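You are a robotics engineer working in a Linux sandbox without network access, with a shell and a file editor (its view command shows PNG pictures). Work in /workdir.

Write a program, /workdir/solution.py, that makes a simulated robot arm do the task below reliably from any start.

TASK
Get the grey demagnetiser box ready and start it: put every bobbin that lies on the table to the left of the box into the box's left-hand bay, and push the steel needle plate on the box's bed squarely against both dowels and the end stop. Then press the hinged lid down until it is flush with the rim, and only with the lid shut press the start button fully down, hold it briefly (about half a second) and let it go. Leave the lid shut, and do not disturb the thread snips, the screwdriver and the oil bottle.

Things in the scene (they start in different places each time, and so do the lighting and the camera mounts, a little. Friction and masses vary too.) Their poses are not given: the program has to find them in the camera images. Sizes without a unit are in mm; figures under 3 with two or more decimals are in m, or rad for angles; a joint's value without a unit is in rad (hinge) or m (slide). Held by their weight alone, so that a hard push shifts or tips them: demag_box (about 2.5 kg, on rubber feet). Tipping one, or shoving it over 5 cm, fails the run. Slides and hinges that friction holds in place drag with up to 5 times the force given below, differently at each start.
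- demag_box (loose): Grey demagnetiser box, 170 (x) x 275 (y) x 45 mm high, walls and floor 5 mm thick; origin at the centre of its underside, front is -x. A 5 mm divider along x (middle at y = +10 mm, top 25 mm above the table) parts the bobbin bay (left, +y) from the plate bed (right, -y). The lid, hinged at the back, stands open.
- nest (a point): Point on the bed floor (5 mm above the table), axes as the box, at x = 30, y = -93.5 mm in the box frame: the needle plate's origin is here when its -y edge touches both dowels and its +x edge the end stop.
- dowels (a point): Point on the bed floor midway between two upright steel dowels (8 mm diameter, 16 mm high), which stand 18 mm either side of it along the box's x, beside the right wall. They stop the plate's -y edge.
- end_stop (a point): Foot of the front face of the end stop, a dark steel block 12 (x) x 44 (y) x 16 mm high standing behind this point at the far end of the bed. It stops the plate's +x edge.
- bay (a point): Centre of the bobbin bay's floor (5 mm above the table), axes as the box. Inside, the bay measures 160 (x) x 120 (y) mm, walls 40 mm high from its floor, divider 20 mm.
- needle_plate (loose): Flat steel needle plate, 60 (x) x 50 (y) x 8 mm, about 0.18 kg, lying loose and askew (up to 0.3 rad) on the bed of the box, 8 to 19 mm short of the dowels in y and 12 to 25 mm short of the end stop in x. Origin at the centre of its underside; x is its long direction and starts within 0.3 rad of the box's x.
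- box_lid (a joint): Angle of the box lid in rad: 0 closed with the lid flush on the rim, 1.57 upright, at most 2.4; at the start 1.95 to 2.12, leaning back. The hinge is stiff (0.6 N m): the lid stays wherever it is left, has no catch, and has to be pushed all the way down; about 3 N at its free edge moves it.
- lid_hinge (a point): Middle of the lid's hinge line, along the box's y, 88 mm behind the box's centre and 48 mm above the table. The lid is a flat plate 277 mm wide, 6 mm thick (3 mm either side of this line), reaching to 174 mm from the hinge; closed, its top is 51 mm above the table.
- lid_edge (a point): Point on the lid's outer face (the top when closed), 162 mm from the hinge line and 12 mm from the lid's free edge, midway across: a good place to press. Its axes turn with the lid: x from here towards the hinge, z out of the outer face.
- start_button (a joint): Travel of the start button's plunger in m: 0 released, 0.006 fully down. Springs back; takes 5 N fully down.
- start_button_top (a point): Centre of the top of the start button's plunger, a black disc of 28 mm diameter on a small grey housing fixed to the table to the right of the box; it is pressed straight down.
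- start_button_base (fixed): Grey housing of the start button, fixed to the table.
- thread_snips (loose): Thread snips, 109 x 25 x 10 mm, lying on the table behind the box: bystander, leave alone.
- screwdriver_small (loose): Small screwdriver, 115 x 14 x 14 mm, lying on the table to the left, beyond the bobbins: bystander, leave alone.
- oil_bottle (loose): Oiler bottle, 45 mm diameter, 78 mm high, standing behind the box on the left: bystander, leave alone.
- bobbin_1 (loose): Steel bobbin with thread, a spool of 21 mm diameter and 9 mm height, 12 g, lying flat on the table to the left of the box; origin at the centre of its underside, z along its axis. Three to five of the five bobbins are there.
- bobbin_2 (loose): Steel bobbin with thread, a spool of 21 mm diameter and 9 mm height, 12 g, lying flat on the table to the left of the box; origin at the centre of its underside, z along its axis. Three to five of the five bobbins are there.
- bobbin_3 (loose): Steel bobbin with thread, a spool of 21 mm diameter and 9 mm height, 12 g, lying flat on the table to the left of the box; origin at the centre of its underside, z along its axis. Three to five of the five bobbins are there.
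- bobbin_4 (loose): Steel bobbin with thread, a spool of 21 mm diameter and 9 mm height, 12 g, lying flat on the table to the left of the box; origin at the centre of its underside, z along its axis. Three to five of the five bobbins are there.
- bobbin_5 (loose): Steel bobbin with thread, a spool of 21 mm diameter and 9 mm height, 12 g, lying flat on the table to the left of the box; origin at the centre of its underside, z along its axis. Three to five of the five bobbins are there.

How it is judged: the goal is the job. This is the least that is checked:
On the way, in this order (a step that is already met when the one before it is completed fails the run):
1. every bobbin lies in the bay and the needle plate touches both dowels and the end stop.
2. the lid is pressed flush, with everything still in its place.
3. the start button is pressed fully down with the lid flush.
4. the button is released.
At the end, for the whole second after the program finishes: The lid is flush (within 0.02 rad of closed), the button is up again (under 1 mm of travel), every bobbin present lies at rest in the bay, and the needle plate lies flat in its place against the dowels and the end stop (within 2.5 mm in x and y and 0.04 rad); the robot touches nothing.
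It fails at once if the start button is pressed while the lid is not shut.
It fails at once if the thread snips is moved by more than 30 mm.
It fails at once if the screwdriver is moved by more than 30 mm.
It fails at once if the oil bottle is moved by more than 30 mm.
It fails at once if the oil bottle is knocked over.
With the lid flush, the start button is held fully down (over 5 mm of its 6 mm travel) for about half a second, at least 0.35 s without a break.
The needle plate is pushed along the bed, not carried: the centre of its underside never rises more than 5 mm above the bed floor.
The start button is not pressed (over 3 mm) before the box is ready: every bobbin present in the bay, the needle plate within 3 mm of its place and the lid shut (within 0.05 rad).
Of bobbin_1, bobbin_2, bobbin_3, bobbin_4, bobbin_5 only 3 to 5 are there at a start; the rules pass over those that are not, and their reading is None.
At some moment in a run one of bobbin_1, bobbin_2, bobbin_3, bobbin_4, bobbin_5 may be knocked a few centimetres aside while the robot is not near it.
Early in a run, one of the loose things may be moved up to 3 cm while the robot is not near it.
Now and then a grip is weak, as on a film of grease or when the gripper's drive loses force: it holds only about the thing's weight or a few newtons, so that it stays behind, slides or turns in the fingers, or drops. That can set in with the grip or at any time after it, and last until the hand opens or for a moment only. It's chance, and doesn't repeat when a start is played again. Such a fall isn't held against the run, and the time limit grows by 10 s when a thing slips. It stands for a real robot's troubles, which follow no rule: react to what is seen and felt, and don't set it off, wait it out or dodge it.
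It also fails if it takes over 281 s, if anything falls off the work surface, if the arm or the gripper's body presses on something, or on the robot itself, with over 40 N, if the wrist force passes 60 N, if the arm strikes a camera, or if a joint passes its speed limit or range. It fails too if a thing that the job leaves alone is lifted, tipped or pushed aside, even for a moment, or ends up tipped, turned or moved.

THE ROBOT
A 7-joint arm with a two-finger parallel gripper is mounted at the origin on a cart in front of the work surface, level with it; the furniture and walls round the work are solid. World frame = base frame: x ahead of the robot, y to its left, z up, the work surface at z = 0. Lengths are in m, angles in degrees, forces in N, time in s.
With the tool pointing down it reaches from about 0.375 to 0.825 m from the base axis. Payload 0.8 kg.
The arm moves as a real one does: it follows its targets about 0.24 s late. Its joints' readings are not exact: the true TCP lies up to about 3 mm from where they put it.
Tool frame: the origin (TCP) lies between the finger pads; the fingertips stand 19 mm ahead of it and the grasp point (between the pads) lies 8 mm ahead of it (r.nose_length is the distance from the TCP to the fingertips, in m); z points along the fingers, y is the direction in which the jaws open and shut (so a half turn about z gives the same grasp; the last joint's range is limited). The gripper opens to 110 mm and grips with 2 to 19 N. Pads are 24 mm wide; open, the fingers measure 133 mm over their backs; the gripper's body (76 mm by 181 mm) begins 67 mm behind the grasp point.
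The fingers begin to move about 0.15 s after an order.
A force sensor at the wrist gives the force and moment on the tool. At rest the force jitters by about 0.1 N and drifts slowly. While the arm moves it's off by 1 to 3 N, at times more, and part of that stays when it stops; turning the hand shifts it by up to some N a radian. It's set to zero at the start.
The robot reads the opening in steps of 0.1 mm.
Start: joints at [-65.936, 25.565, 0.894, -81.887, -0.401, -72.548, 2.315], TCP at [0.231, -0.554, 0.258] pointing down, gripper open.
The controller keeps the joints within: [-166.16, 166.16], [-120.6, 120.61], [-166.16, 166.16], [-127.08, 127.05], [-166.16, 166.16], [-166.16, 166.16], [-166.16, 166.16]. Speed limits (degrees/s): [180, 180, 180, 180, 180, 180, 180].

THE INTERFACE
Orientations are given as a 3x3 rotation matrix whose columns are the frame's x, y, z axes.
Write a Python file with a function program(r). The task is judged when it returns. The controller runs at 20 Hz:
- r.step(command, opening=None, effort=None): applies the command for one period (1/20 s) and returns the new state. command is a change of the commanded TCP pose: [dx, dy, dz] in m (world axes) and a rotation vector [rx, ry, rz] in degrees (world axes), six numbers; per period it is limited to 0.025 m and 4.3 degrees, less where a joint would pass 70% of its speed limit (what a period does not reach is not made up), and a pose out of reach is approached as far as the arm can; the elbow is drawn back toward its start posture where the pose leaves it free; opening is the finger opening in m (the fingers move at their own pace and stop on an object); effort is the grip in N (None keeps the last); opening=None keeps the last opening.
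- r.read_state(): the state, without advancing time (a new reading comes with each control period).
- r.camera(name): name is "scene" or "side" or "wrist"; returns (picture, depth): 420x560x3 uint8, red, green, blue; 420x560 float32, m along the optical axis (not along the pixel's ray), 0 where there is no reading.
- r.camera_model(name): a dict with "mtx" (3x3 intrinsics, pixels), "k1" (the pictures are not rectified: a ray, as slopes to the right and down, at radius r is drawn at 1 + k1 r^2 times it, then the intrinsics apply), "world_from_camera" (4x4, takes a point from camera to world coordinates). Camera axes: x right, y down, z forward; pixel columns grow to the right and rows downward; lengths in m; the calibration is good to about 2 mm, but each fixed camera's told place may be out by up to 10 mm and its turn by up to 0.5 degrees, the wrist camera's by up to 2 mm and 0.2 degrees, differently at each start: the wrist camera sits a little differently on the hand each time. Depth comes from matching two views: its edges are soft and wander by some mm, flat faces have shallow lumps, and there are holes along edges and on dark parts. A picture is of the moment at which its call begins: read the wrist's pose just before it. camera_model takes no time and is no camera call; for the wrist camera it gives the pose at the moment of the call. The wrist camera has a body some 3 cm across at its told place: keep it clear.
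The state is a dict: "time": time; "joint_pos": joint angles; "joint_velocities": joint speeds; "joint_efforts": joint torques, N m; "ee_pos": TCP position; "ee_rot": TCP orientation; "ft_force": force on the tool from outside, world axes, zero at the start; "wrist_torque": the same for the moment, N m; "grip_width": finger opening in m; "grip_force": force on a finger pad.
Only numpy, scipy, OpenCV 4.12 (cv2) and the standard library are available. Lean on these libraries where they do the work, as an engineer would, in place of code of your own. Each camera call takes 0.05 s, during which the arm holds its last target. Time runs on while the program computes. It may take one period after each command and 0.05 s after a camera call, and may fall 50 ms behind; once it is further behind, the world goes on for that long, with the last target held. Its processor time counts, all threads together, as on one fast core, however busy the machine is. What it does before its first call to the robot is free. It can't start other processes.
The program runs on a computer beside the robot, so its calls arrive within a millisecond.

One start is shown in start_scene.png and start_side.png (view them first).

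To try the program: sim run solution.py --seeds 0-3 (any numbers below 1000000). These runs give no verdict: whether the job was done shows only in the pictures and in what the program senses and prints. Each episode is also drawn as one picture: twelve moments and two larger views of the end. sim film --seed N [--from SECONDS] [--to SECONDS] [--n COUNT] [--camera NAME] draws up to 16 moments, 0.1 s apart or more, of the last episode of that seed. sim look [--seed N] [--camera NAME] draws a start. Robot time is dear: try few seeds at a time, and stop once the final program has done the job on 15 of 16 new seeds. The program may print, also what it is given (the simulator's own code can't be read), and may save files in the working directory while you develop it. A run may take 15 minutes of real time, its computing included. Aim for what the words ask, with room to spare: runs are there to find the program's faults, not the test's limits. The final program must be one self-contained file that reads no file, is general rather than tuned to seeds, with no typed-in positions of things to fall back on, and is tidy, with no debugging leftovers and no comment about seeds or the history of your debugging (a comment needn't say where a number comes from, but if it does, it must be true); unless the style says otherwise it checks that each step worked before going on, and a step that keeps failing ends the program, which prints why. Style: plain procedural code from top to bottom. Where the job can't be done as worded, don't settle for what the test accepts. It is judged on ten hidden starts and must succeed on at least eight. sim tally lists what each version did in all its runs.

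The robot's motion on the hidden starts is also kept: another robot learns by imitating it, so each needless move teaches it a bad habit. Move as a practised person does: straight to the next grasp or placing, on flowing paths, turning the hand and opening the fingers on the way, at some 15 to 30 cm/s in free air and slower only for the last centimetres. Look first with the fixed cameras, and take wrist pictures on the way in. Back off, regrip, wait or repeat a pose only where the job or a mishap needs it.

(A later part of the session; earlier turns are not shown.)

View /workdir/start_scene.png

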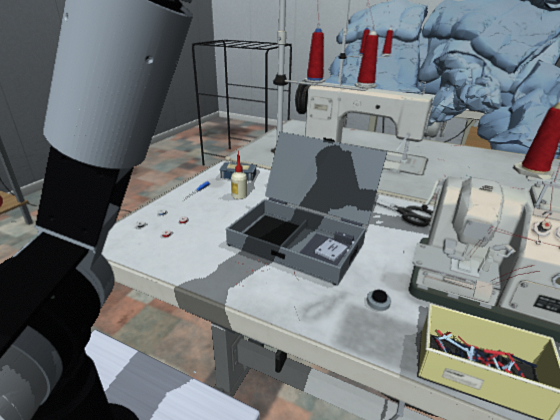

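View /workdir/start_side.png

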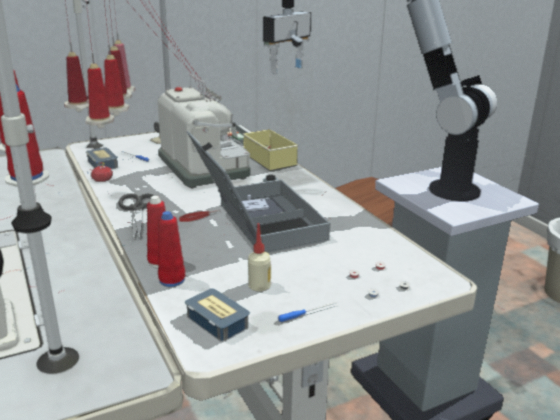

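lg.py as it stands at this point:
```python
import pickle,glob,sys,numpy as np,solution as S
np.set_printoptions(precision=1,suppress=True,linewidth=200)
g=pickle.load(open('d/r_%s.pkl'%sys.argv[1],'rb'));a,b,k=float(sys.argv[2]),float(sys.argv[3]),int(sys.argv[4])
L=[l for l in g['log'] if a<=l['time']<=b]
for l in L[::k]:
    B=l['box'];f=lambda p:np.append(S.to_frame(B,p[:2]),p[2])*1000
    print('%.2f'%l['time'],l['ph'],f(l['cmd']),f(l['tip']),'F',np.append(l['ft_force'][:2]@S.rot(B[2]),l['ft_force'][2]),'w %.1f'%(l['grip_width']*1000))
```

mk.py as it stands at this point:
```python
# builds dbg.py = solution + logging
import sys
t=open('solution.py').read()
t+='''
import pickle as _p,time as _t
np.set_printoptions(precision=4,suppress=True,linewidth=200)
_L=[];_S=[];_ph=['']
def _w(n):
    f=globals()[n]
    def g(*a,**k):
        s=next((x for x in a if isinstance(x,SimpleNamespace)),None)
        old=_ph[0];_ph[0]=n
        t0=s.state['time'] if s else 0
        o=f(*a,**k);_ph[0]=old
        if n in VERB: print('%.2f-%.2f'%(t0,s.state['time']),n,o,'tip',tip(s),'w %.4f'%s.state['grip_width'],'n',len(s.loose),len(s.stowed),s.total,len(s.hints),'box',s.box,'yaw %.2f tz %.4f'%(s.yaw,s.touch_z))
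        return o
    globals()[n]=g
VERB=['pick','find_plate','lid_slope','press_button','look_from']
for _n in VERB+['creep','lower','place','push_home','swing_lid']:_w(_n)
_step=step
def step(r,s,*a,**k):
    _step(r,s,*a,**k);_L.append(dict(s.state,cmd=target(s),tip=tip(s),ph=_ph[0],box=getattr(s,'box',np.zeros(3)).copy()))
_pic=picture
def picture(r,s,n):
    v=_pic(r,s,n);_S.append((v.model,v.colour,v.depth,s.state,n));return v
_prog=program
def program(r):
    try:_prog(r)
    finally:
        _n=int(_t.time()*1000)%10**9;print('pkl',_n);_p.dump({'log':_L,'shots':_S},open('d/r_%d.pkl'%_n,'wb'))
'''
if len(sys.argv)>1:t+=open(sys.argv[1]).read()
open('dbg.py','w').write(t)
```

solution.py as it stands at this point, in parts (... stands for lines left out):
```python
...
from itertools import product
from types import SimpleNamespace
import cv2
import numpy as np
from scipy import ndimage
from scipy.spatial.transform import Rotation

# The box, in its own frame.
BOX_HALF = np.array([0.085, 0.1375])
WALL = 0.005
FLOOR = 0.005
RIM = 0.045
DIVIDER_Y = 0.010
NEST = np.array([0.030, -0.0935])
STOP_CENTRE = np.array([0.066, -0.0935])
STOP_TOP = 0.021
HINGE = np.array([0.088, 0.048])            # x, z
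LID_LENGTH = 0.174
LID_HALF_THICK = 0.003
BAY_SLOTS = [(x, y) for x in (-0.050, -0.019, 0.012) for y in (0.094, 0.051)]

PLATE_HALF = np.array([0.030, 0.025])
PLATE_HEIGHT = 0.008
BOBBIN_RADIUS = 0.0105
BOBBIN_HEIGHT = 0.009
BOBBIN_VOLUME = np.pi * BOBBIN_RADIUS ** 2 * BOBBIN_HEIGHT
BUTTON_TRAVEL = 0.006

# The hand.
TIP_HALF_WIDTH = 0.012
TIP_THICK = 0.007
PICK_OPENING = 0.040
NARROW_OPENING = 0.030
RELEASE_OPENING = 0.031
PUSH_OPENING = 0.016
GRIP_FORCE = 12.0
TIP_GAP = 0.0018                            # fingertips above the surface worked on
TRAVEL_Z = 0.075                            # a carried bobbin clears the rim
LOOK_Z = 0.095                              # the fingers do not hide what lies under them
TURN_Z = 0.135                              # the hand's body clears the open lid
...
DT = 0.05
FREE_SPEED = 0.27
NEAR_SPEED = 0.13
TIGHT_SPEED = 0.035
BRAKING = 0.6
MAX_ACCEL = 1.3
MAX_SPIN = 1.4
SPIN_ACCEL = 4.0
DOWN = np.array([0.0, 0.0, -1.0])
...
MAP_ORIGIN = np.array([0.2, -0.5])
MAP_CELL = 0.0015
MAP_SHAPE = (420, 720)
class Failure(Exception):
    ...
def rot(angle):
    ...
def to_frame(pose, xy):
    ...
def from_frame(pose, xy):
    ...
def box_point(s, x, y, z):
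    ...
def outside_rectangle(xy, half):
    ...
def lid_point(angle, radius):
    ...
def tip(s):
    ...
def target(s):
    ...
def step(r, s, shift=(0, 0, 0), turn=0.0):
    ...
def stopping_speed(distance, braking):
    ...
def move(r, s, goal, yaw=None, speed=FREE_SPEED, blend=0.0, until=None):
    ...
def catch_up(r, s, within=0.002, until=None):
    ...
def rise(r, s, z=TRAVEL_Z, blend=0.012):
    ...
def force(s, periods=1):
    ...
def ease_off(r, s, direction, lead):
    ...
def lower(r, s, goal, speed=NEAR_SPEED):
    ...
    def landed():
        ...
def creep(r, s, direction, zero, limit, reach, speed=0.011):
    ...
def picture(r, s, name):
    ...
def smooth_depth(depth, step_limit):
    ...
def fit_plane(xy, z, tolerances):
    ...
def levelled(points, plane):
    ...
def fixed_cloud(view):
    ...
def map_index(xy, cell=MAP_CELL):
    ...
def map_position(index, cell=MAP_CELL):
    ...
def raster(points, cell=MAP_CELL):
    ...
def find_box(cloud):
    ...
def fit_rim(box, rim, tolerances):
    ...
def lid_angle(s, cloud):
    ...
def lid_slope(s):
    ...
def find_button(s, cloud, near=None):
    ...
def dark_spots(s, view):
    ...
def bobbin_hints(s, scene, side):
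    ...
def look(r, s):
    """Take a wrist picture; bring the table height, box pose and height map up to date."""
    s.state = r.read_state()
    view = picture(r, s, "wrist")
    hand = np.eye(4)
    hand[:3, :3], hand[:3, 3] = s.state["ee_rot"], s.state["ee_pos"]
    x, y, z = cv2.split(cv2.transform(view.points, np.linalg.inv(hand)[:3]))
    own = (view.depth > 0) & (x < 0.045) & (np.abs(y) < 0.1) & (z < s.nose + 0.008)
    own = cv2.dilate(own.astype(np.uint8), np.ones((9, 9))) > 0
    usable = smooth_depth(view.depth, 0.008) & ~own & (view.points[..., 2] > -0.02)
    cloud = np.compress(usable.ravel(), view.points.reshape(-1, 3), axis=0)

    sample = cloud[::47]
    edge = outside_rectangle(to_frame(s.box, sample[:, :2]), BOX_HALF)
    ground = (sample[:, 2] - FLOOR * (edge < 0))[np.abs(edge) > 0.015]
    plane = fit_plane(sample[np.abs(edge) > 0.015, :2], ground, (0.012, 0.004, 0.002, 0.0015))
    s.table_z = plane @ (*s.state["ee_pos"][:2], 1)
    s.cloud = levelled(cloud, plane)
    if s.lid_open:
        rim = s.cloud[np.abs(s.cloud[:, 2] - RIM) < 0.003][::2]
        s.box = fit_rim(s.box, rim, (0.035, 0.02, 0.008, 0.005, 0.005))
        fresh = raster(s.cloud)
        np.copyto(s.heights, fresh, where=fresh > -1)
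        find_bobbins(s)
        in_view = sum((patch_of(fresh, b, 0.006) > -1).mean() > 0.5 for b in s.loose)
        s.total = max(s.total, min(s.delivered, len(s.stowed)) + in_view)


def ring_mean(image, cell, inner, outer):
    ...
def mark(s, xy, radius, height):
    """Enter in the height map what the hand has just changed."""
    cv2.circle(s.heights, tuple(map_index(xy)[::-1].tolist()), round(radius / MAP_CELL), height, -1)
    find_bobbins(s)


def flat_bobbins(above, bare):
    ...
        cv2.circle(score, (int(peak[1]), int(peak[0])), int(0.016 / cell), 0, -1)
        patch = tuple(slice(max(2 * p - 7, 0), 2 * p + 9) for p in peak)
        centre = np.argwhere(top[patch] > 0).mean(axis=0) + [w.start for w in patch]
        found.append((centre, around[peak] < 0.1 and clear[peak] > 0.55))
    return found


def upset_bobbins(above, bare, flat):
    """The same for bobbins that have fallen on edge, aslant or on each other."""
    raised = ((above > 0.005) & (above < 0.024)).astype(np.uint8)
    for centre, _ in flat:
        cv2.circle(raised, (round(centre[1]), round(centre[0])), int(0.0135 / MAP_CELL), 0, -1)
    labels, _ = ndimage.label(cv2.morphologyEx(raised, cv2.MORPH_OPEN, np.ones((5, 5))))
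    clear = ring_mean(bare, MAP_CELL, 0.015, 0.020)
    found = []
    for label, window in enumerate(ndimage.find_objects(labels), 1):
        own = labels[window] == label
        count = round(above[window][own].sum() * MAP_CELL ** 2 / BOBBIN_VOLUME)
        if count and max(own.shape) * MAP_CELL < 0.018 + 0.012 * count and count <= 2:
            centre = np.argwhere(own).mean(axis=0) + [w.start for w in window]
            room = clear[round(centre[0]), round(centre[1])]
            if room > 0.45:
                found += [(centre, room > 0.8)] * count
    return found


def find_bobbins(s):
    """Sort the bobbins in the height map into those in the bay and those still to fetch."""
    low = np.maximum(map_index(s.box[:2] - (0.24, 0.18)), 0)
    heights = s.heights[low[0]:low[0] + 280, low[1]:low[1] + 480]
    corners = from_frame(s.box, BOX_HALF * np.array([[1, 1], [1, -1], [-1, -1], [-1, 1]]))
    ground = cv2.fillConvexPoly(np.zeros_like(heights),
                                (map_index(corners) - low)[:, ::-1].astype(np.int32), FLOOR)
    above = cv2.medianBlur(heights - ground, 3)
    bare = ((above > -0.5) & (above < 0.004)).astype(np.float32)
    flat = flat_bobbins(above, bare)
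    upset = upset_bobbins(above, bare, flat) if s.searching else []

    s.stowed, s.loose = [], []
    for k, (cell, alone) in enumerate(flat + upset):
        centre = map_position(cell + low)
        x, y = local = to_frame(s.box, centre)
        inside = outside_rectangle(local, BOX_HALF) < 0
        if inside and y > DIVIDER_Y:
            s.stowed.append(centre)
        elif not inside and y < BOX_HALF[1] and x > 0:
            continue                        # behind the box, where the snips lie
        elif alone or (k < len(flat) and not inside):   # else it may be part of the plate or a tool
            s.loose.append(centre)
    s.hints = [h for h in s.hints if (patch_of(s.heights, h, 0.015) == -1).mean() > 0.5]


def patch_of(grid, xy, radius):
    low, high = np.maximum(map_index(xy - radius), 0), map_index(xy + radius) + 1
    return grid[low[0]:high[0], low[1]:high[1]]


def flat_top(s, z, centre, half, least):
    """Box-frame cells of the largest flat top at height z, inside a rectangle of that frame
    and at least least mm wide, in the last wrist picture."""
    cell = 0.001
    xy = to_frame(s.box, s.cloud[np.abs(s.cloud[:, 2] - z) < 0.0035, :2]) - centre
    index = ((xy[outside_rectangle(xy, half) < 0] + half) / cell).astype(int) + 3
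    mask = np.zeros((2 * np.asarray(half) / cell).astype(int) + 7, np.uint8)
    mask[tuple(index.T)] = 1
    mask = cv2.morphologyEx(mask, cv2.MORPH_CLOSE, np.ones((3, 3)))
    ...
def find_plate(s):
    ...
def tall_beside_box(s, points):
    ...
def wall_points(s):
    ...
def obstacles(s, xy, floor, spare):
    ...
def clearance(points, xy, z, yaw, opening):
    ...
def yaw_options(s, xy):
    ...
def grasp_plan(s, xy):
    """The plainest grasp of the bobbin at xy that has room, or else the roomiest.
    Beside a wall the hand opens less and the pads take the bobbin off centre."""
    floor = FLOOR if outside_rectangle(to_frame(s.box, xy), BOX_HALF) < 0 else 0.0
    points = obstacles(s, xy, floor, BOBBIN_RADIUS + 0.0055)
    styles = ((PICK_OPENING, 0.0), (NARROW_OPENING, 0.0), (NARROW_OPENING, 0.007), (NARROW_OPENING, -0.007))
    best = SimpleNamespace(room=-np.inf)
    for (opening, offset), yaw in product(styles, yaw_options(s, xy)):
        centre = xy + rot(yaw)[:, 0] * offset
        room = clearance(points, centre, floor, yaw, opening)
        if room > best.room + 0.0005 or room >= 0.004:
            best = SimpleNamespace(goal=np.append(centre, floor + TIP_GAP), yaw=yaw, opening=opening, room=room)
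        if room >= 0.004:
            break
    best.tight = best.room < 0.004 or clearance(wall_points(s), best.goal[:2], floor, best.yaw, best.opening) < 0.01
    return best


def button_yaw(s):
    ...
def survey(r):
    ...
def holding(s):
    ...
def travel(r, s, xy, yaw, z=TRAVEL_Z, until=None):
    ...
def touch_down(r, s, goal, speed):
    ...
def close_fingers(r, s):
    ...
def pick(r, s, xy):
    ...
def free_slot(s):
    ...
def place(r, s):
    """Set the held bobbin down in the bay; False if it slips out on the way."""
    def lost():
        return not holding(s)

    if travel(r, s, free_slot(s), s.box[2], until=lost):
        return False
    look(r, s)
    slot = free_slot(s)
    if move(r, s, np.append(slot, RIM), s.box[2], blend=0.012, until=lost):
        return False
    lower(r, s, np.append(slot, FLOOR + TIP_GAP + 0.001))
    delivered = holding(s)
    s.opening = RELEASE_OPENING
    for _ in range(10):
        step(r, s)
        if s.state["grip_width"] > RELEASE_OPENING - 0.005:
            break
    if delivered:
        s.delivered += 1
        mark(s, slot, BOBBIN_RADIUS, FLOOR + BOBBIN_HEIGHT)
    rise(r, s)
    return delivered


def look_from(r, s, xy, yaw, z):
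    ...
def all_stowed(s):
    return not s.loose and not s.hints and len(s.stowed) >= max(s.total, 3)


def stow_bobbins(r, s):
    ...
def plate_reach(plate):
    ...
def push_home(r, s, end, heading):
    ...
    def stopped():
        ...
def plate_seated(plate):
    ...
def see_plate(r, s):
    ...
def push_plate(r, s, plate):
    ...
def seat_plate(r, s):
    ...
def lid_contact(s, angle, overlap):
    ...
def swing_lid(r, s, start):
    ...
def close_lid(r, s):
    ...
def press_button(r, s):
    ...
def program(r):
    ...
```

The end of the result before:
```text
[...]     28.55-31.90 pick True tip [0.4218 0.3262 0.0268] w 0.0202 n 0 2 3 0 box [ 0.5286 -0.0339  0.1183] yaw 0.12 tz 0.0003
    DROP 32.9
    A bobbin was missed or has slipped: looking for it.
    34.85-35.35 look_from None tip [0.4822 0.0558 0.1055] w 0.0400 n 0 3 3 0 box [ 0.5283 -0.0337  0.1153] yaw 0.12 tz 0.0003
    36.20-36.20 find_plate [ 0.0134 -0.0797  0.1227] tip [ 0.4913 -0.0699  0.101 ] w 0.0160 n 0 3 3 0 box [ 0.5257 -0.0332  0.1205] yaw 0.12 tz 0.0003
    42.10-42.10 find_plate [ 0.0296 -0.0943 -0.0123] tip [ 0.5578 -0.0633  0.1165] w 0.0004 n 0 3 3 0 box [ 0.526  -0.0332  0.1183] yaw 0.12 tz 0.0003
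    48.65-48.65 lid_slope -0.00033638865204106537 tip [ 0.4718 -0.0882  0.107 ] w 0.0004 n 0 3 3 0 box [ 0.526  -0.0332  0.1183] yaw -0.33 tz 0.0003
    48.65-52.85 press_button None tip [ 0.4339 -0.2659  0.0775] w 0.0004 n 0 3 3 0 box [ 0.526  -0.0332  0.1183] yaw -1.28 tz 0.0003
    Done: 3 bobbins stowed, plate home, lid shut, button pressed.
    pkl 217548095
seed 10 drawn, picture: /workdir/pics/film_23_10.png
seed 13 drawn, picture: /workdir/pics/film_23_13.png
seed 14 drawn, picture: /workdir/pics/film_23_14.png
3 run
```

```bash
cd /workdir; python3 lg.py 217560295 10.7 11.5 1; cat > e6.py <<'E'
exec(open('ed.py').read())
sub("(NARROW_OPENING, 0.007), (NARROW_OPENING, -0.007))","(NARROW_OPENING, 0.004), (NARROW_OPENING, -0.004),\n              (NARROW_OPENING, 0.007), (NARROW_OPENING, -0.007))")
sub("def upset_bobbins(above, bare, flat):","def upset_bobbins(above, bare, flat, free):")
sub('''aslant or on each other."""
    raised = ((above > 0.005) & (above < 0.024)).astype(np.uint8)''','''aslant or on each other, in the free cells."""
    raised = ((above > 0.005) & (above < 0.024) & free).astype(np.uint8)''')
sub("cv2.MORPH_OPEN, np.ones((5, 5))))\n    clear","cv2.MORPH_OPEN, np.ones((3, 3))))\n    clear")
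sub("if room > 0.45:","if room > 0.3:")
sub("room > 0.8)]","room > 0.55)]")
func('find_bobbins','''
def find_bobbins(s):
    """Sort the bobbins in the height map into those in the bay and those still to fetch."""
    low = np.maximum(map_index(s.box[:2] - (0.24, 0.18)), 0)
    heights = s.heights[low[0]:low[0] + 280, low[1]:low[1] + 480]

    def cover(centre, half):
        corners = from_frame(s.box, centre + half * np.array([[1, 1], [1, -1], [-1, -1], [-1, 1]]))
        polygon = (map_index(corners) - low)[:, ::-1].astype(np.int32)
        return cv2.fillConvexPoly(np.zeros(heights.shape, np.uint8), polygon, 1) > 0

    above = cv2.medianBlur(heights - np.float32(FLOOR) * cover(0.0, BOX_HALF), 3)
    bare = ((above > -0.5) & (above < 0.004)).astype(np.float32)
    flat, upset = flat_bobbins(above, bare), []
    if s.searching:
        upset = upset_bobbins(above, bare, flat, cover(BAY_CENTRE, BAY_HALF - 0.003) | ~cover(0.0, BOX_HALF + 0.003))

    s.stowed, s.loose, doubtful = [], [], []
    for k, (cell, alone) in enumerate(flat + upset):
        centre = map_position(cell + low)
        x, y = local = to_frame(s.box, centre)
        inside = outside_rectangle(local, BOX_HALF) < 0
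        if outside_rectangle(local - BAY_CENTRE, BAY_HALF) < 0:
            s.stowed.append(centre)
        elif not inside and y < BOX_HALF[1] and x > 0:
            continue                        # behind the box, where the snips lie
        elif k < len(flat) and not inside:
            s.loose.append(centre)
        elif alone:                         # else it is part of the plate or of a tool
            doubtful.append(centre)
    s.certain = list(s.loose)
    if len(s.stowed) + len(s.loose) < max(s.total, FEWEST_BOBBINS):
        s.loose += doubtful
    s.hints = [h for h in s.hints if (patch_of(s.heights, h, 0.015) == -1).mean() > 0.5]
''')
sub("> 0.5 for b in s.loose)","> 0.5 for b in s.certain)")
sub("DIVIDER_Y = 0.010\n","BAY_CENTRE = np.array([0.0, 0.0725])\nBAY_HALF = np.array([0.080, 0.060])\n")
sub("max(s.total, 3)","max(s.total, FEWEST_BOBBINS)")
sub("BUTTON_TRAVEL =","FEWEST_BOBBINS = 3\nBUTTON_TRAVEL =")
sub('''    delivered = holding(s)
''','''    delivered = holding(s)
    on_edge = s.state["grip_width"] < 1.5 * BOBBIN_HEIGHT
''')
sub('''    if delivered:
        s.delivered += 1
''','''    if delivered and on_edge:               # tip it over with a finger, towards the middle of the bay
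        side = rot(s.box[2])[:, 1] * np.sign(BAY_CENTRE[1] - to_frame(s.box, slot)[1])
        move(r, s, np.append(slot, FLOOR + 0.016), speed=NEAR_SPEED)
        move(r, s, np.append(slot + 0.022 * side, FLOOR + 0.016), speed=0.06)
        catch_up(r, s)
        slot = slot + 0.016 * side
    if delivered:
        s.delivered += 1
''')
save()
E
python3 e6.py; grep -n DIVIDER solution.py; python3 mk.py inj.py; sim run dbg.py --seeds 13,15,16 | grep -v "plan .*False"
```

```text
10.70 lower [-26.2 161.1   1.8] [-26.  160.8   4.4] F [ 3.4 -1.3 -0.1] w 30.0
10.75 pick [-26.2 161.1   1.8] [-26.2 160.7   3.8] F [ 3.5 -1.6  0.5] w 30.0
10.80 pick [-26.2 161.1   1.8] [-26.4 160.7   3.3] F [ 3.4 -1.5  0.4] w 30.0
10.85 pick [-26.2 161.1   1.8] [-26.7 160.6   3. ] F [ 3.6 -1.4  0.2] w 30.0
10.90 pick [-26.2 161.1   1.8] [-27.  160.5   2.7] F [ 3.6 -1.3  0. ] w 27.0
10.95 pick [-26.2 161.1   1.8] [-27.3 160.4   2.4] F [ 3.8 -1.1 -0.1] w 21.2
11.00 pick [-26.2 161.1   1.8] [-27.3 160.4   2.4] F [ 4.  -0.8  2.7] w 20.2
11.05 pick [-26.2 161.1   1.8] [-27.5 160.3   2.4] F [ 4.3 -1.1  3.4] w 20.2
11.10 pick [-26.2 161.1   5. ] [-27.7 160.3   2.3] F [ 4.2 -1.1  3.3] w 20.2
11.15 pick [-26.2 161.1  11.6] [-27.6 160.3   2.4] F [ 3.8 -1.5  1.9] w 20.2
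11.20 pick [-26.2 161.1  21.3] [-28.2 160.1   2.4] F [ 3.6 -1.3  0. ] w 20.6
11.25 pick [-26.2 161.1  33.3] [-29.1 159.9   2.8] F [ 3.4 -1.4 -0.9] w 20.9
11.30 pick [-26.2 161.1  43.7] [-29.7 159.7   5.3] F [ 3.5 -1.7 -1.2] w 20.9
11.35 pick [-26.2 161.1  52.7] [-29.6 159.7  11. ] F [ 3.3 -1.6 -0.4] w 18.2
11.40 pick [-26.2 161.1  60.2] [-28.7 159.9  19.1] F [ 3.4 -1.2 -0.2] w 7.2
11.45 pick [-26.2 161.1  66.1] [-27.7 160.2  28. ] F [ 3.8 -1.2 -0.7] w 2.6
11.50 look_from [-26.4 159.1  74.6] [-27.1 160.4  36.8] F [ 3.5 -1.6  0.2] w 0.9
seed 13: ran (55.75 s)
  peaks (forces smoothed over 0.04 s; joint_speed as a share of its limit): {'wrist_N': 23.7, 'joint_speed': 0.42}
  printed:
    3.25-6.45 pick True tip [0.4947 0.2472 0.0297] w 0.0203 n 2 0 3 0 box [ 0.5316  0.0153 -0.0629] yaw -0.06 tz -0.0010
    DROP 6.55
    A bobbin was missed or has slipped: looking for it.
    7.05-7.70 look_from None tip [0.4771 0.157  0.1093] w 0.0400 n 3 0 3 0 box [ 0.5309  0.0149 -0.0604] yaw -0.06 tz -0.0010
    7.70-10.20 pick True tip [0.498  0.2478 0.0269] w 0.0202 n 2 0 3 0 box [ 0.5315  0.0157 -0.0616] yaw -0.06 tz -0.0010
    12.50-15.20 pick True tip [0.4194 0.2432 0.0269] w 0.0202 n 1 1 3 0 box [ 0.5314  0.0161 -0.0629] yaw -0.06 tz -0.0010
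    DROP 15.5
    A bobbin was missed or has slipped: looking for it.
    16.00-16.70 look_from None tip [0.4551 0.1146 0.1139] w 0.0400 n 1 1 3 0 box [ 0.5302  0.0144 -0.0632] yaw -0.06 tz -0.0010
    16.70-19.60 pick True tip [0.4931 0.3074 0.0265] w 0.0202 n 0 1 3 0 box [ 0.5317  0.0162 -0.0641] yaw -0.06 tz -0.0010
    22.55-25.65 pick True tip [0.4501 0.1995 0.027 ] w 0.0091 n 0 2 3 0 box [ 0.5309  0.0148 -0.0604] yaw -0.06 tz -0.0010
    DROP 25.8
    A bobbin was missed or has slipped: looking for it.
    26.35-26.95 look_from None tip [0.4955 0.1243 0.1077] w 0.0398 n 0 2 3 0 box [ 0.5308  0.0143 -0.06  ] yaw -0.06 tz -0.0010
    26.95-27.55 look_from None tip [0.4772 0.0992 0.154 ] w 0.0400 n 1 2 3 0 box [ 0.5302  0.0148 -0.0661] yaw -0.06 tz -0.0010
       plan [-0.0673  0.1505] 1.57 0.03 0.004 0.004 True
       plan [-0.0663  0.1475] 1.57 0.03 0.007 0.004 True
    27.55-33.00 pick True tip [0.4754 0.1744 0.0423] w 0.0206 n 0 2 3 0 box [ 0.5323  0.017  -0.06  ] yaw 1.51 tz -0.0010
    37.40-37.40 find_plate [ 0.0062 -0.0756 -0.3121] tip [ 0.494  -0.0178  0.0993] w 0.0163 n 0 3 3 0 box [ 0.5272  0.0154 -0.056 ] yaw -0.06 tz -0.0010
    43.65-43.65 find_plate [ 0.0293 -0.0944  0.0042] tip [ 0.5542 -0.0194  0.1164] w 0.0004 n 0 3 3 0 box [ 0.5277  0.0155 -0.0615] yaw -0.06 tz -0.0010
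    50.40-50.40 lid_slope -0.0005306424233603047 tip [ 0.469  -0.0684  0.1115] w 0.0004 n 0 3 3 0 box [ 0.5277  0.0155 -0.0615] yaw -0.59 tz -0.0010
    50.40-54.45 press_button None tip [ 0.4468 -0.2799  0.0763] w 0.0004 n 0 3 3 0 box [ 0.5277  0.0155 -0.0615] yaw -1.28 tz -0.0010
    Done: 3 bobbins stowed, plate home, lid shut, button pressed.
    pkl 217746556
seed 15: ran (61.6 s)
  peaks (forces smoothed over 0.04 s; joint_speed as a share of its limit): {'wrist_N': 22.32, 'joint_speed': 0.42}
  printed:
    3.30-6.60 pick True tip [0.5646 0.2403 0.0296] w 0.0203 n 2 0 3 0 box [ 0.5259  0.0142 -0.1323] yaw -0.13 tz -0.0011
    DROP 6.7
    A bobbin was missed or has slipped: looking for it.
    7.20-7.90 look_from None tip [0.5053 0.1646 0.1128] w 0.0400 n 3 0 3 0 box [ 0.5253  0.0137 -0.1268] yaw -0.13 tz -0.0011
    7.90-10.40 pick False tip [0.56   0.237  0.0266] w 0.0023 n 2 0 3 0 box [ 0.5262  0.0141 -0.1238] yaw -0.12 tz -0.0011
    A bobbin was missed or has slipped: looking for it.
    10.40-10.85 look_from None tip [0.552  0.2408 0.1046] w 0.0361 n 3 0 3 0 box [ 0.5263  0.0141 -0.1274] yaw -0.12 tz -0.0011
    10.85-13.10 pick True tip [0.5563 0.2356 0.0265] w 0.0201 n 2 0 3 0 box [ 0.526   0.0144 -0.1298] yaw -0.13 tz -0.0011
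    15.40-18.00 pick True tip [0.4918 0.2422 0.0265] w 0.0201 n 1 1 3 0 box [ 0.5257  0.0143 -0.1243] yaw -0.12 tz -0.0011
    DROP 18.35
    A bobbin was missed or has slipped: looking for it.
    18.90-19.50 look_from None tip [0.4687 0.0913 0.1058] w 0.0398 n 2 1 3 0 box [ 0.5243  0.0133 -0.128 ] yaw -0.13 tz -0.0011
       plan [-0.0497  0.1527] 1.57 0.03 0.004 0.0062 True
       plan [-0.0496  0.1465] 1.57 0.03 0.007 0.003 True
    19.50-24.95 pick True tip [0.4933 0.1711 0.0423] w 0.0202 n 1 1 3 0 box [ 0.5233  0.0134 -0.1263] yaw 1.44 tz -0.0011
    28.45-31.20 pick False tip [0.4249 0.2355 0.0266] w 0.0021 n 0 2 3 0 box [ 0.5253  0.0146 -0.1241] yaw -0.12 tz -0.0011
    A bobbin was missed or has slipped: looking for it.
    31.20-31.65 look_from None tip [0.412  0.2373 0.0986] w 0.0361 n 1 2 3 0 box [ 0.5248  0.0152 -0.1266] yaw -0.12 tz -0.0011
    31.65-33.85 pick True tip [0.4238 0.2342 0.0265] w 0.0202 n 0 2 3 0 box [ 0.5253  0.0157 -0.1216] yaw -0.12 tz -0.0011
    DROP 34.15
    A bobbin was missed or has slipped: looking for it.
    34.70-35.30 look_from None tip [0.4952 0.1272 0.107 ] w 0.0398 n 1 2 3 0 box [ 0.5248  0.0132 -0.1276] yaw -0.12 tz -0.0011
       plan [-0.0781  0.1733] -0.7 0.04 0.0 0.0057 True
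       plan [-0.0795  0.1694] -0.7 0.04 0.0 0.0043 True
    35.30-40.10 pick True tip [0.4675 0.1912 0.0419] w 0.0202 n 0 2 3 0 box [ 0.5256  0.0137 -0.1266] yaw -0.82 tz -0.0011
    43.85-43.85 find_plate [ 0.0119 -0.0838 -0.0851] tip [ 0.4859 -0.0174  0.0993] w 0.0163 n 0 3 3 0 box [ 0.522   0.0146 -0.125 ] yaw -0.13 tz -0.0011
    49.70-49.70 find_plate [ 0.0297 -0.0932 -0.0223] tip [ 0.5462 -0.0252  0.1155] w 0.0004 n 0 3 3 0 box [ 0.5215  0.0134 -0.1241] yaw -0.12 tz -0.0011
    56.30-56.30 lid_slope -0.00022649848180911162 tip [ 0.4639 -0.0685  0.1117] w 0.0004 n 0 3 3 0 box [ 0.5215  0.0134 -0.1241] yaw -0.60 tz -0.0011
    56.30-60.30 press_button None tip [ 0.4484 -0.2646  0.0761] w 0.0004 n 0 3 3 0 box [ 0.5215  0.0134 -0.1241] yaw -1.17 tz -0.0011
    Done: 3 bobbins stowed, plate home, lid shut, button pressed.
    pkl 217821473
seed 16: ran (68.2 s, 0.05 s of it while the program computed)
  peaks (forces smoothed over 0.04 s; joint_speed as a share of its limit): {'wrist_N': 21.91, 'joint_speed': 0.44}
  printed:
    3.15-6.50 pick True tip [0.4258 0.2484 0.0298] w 0.0203 n 2 0 3 0 box [ 0.52   -0.0255 -0.037 ] yaw -0.04 tz -0.0005
    DROP 7.0
    A bobbin was missed or has slipped: looking for it.
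    7.50-8.15 look_from None tip [0.4553 0.0857 0.1048] w 0.0400 n 3 0 3 0 box [ 0.5189 -0.0266 -0.0375] yaw -0.03 tz -0.0005
       plan [-0.0518  0.1612] 1.4 0.04 0.0 0.0044 True
       plan [-0.0513  0.159 ] 1.57 0.04 0.0 0.0085 True
    8.15-13.50 pick True tip [0.4741 0.1336 0.0424] w 0.0202 n 2 0 3 0 box [ 0.5203 -0.0265 -0.0321] yaw 1.54 tz -0.0005
    17.00-20.05 pick True tip [0.4138 0.3147 0.0266] w 0.0201 n 1 1 3 0 box [ 0.5199 -0.0248 -0.0366] yaw -0.04 tz -0.0005
    DROP 20.85
    A bobbin was missed or has slipped: looking for it.
    21.40-22.00 look_from None tip [0.456  0.0475 0.1071] w 0.0398 n 2 1 3 0 box [ 0.5185 -0.0264 -0.0358] yaw -0.03 tz -0.0005
       plan [-0.064   0.1536] 1.57 0.03 0.004 0.0071 True
       plan [-0.063   0.1479] 1.57 0.03 0.007 0.0044 True
    22.00-27.45 pick False tip [0.462  0.1302 0.0423] w 0.0004 n 1 1 3 0 box [ 0.5199 -0.0263 -0.034 ] yaw 1.54 tz -0.0005
    A bobbin was missed or has slipped: looking for it.
    27.45-27.90 look_from None tip [0.462  0.1196 0.1017] w 0.0361 n 2 1 3 0 box [ 0.5198 -0.0257 -0.0396] yaw 1.54 tz -0.0005
       plan [-0.0683  0.1466] 1.57 0.03 0.007 0.0031 True
       plan [-0.0683  0.1471] 1.57 0.03 0.007 0.0036 True
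    27.90-31.85 pick True tip [0.4568 0.1298 0.0422] w 0.0201 n 1 1 3 0 box [ 0.52   -0.0261 -0.0352] yaw 1.54 tz -0.0005
    35.35-38.70 pick True tip [0.4867 0.3522 0.0265] w 0.0201 n 0 2 3 0 box [ 0.5182 -0.0258 -0.0361] yaw -0.04 tz -0.0005
    DROP 39.7
    A bobbin was missed or has slipped: looking for it.
    40.20-40.90 look_from None tip [0.4902 0.0751 0.1022] w 0.0400 n 1 2 3 0 box [ 0.5191 -0.0265 -0.0356] yaw -0.04 tz -0.0005
       plan [-0.0228  0.1654] -1.4 0.04 0.0 0.0053 True
       plan [-0.0223  0.1653] -1.4 0.04 0.0 0.0057 True
    40.90-46.25 pick True tip [0.5025 0.1396 0.0419] w 0.0202 n 0 2 3 0 box [ 0.5197 -0.0258 -0.0373] yaw -1.43 tz -0.0005
    50.55-50.55 find_plate [ 0.0128 -0.0854  0.2098] tip [ 0.4801 -0.06    0.099 ] w 0.0163 n 0 3 3 0 box [ 0.5163 -0.0252 -0.0346] yaw -0.03 tz -0.0005
    56.55-56.55 find_plate [ 0.0294 -0.0937  0.0008] tip [ 0.5437 -0.0613  0.1158] w 0.0004 n 0 3 3 0 box [ 0.5166 -0.0261 -0.0361] yaw -0.03 tz -0.0005
    62.95-62.95 lid_slope 0.00038907509319246905 tip [ 0.4619 -0.0985  0.1121] w 0.0004 n 0 3 3 0 box [ 0.5166 -0.0261 -0.0361] yaw -0.54 tz -0.0005
    62.95-66.90 press_button None tip [ 0.4416 -0.2816  0.0763] w 0.0004 n 0 3 3 0 box [ 0.5166 -0.0261 -0.0361] yaw -1.26 tz -0.0005
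    Done: 3 bobbins stowed, plate home, lid shut, button pressed.
    pkl 217789460
seed 13 drawn, picture: /workdir/pics/film_26_13.png
seed 15 drawn, picture: /workdir/pics/film_26_15.png
seed 16 drawn, picture: /workdir/pics/film_26_16.png
3 run
```

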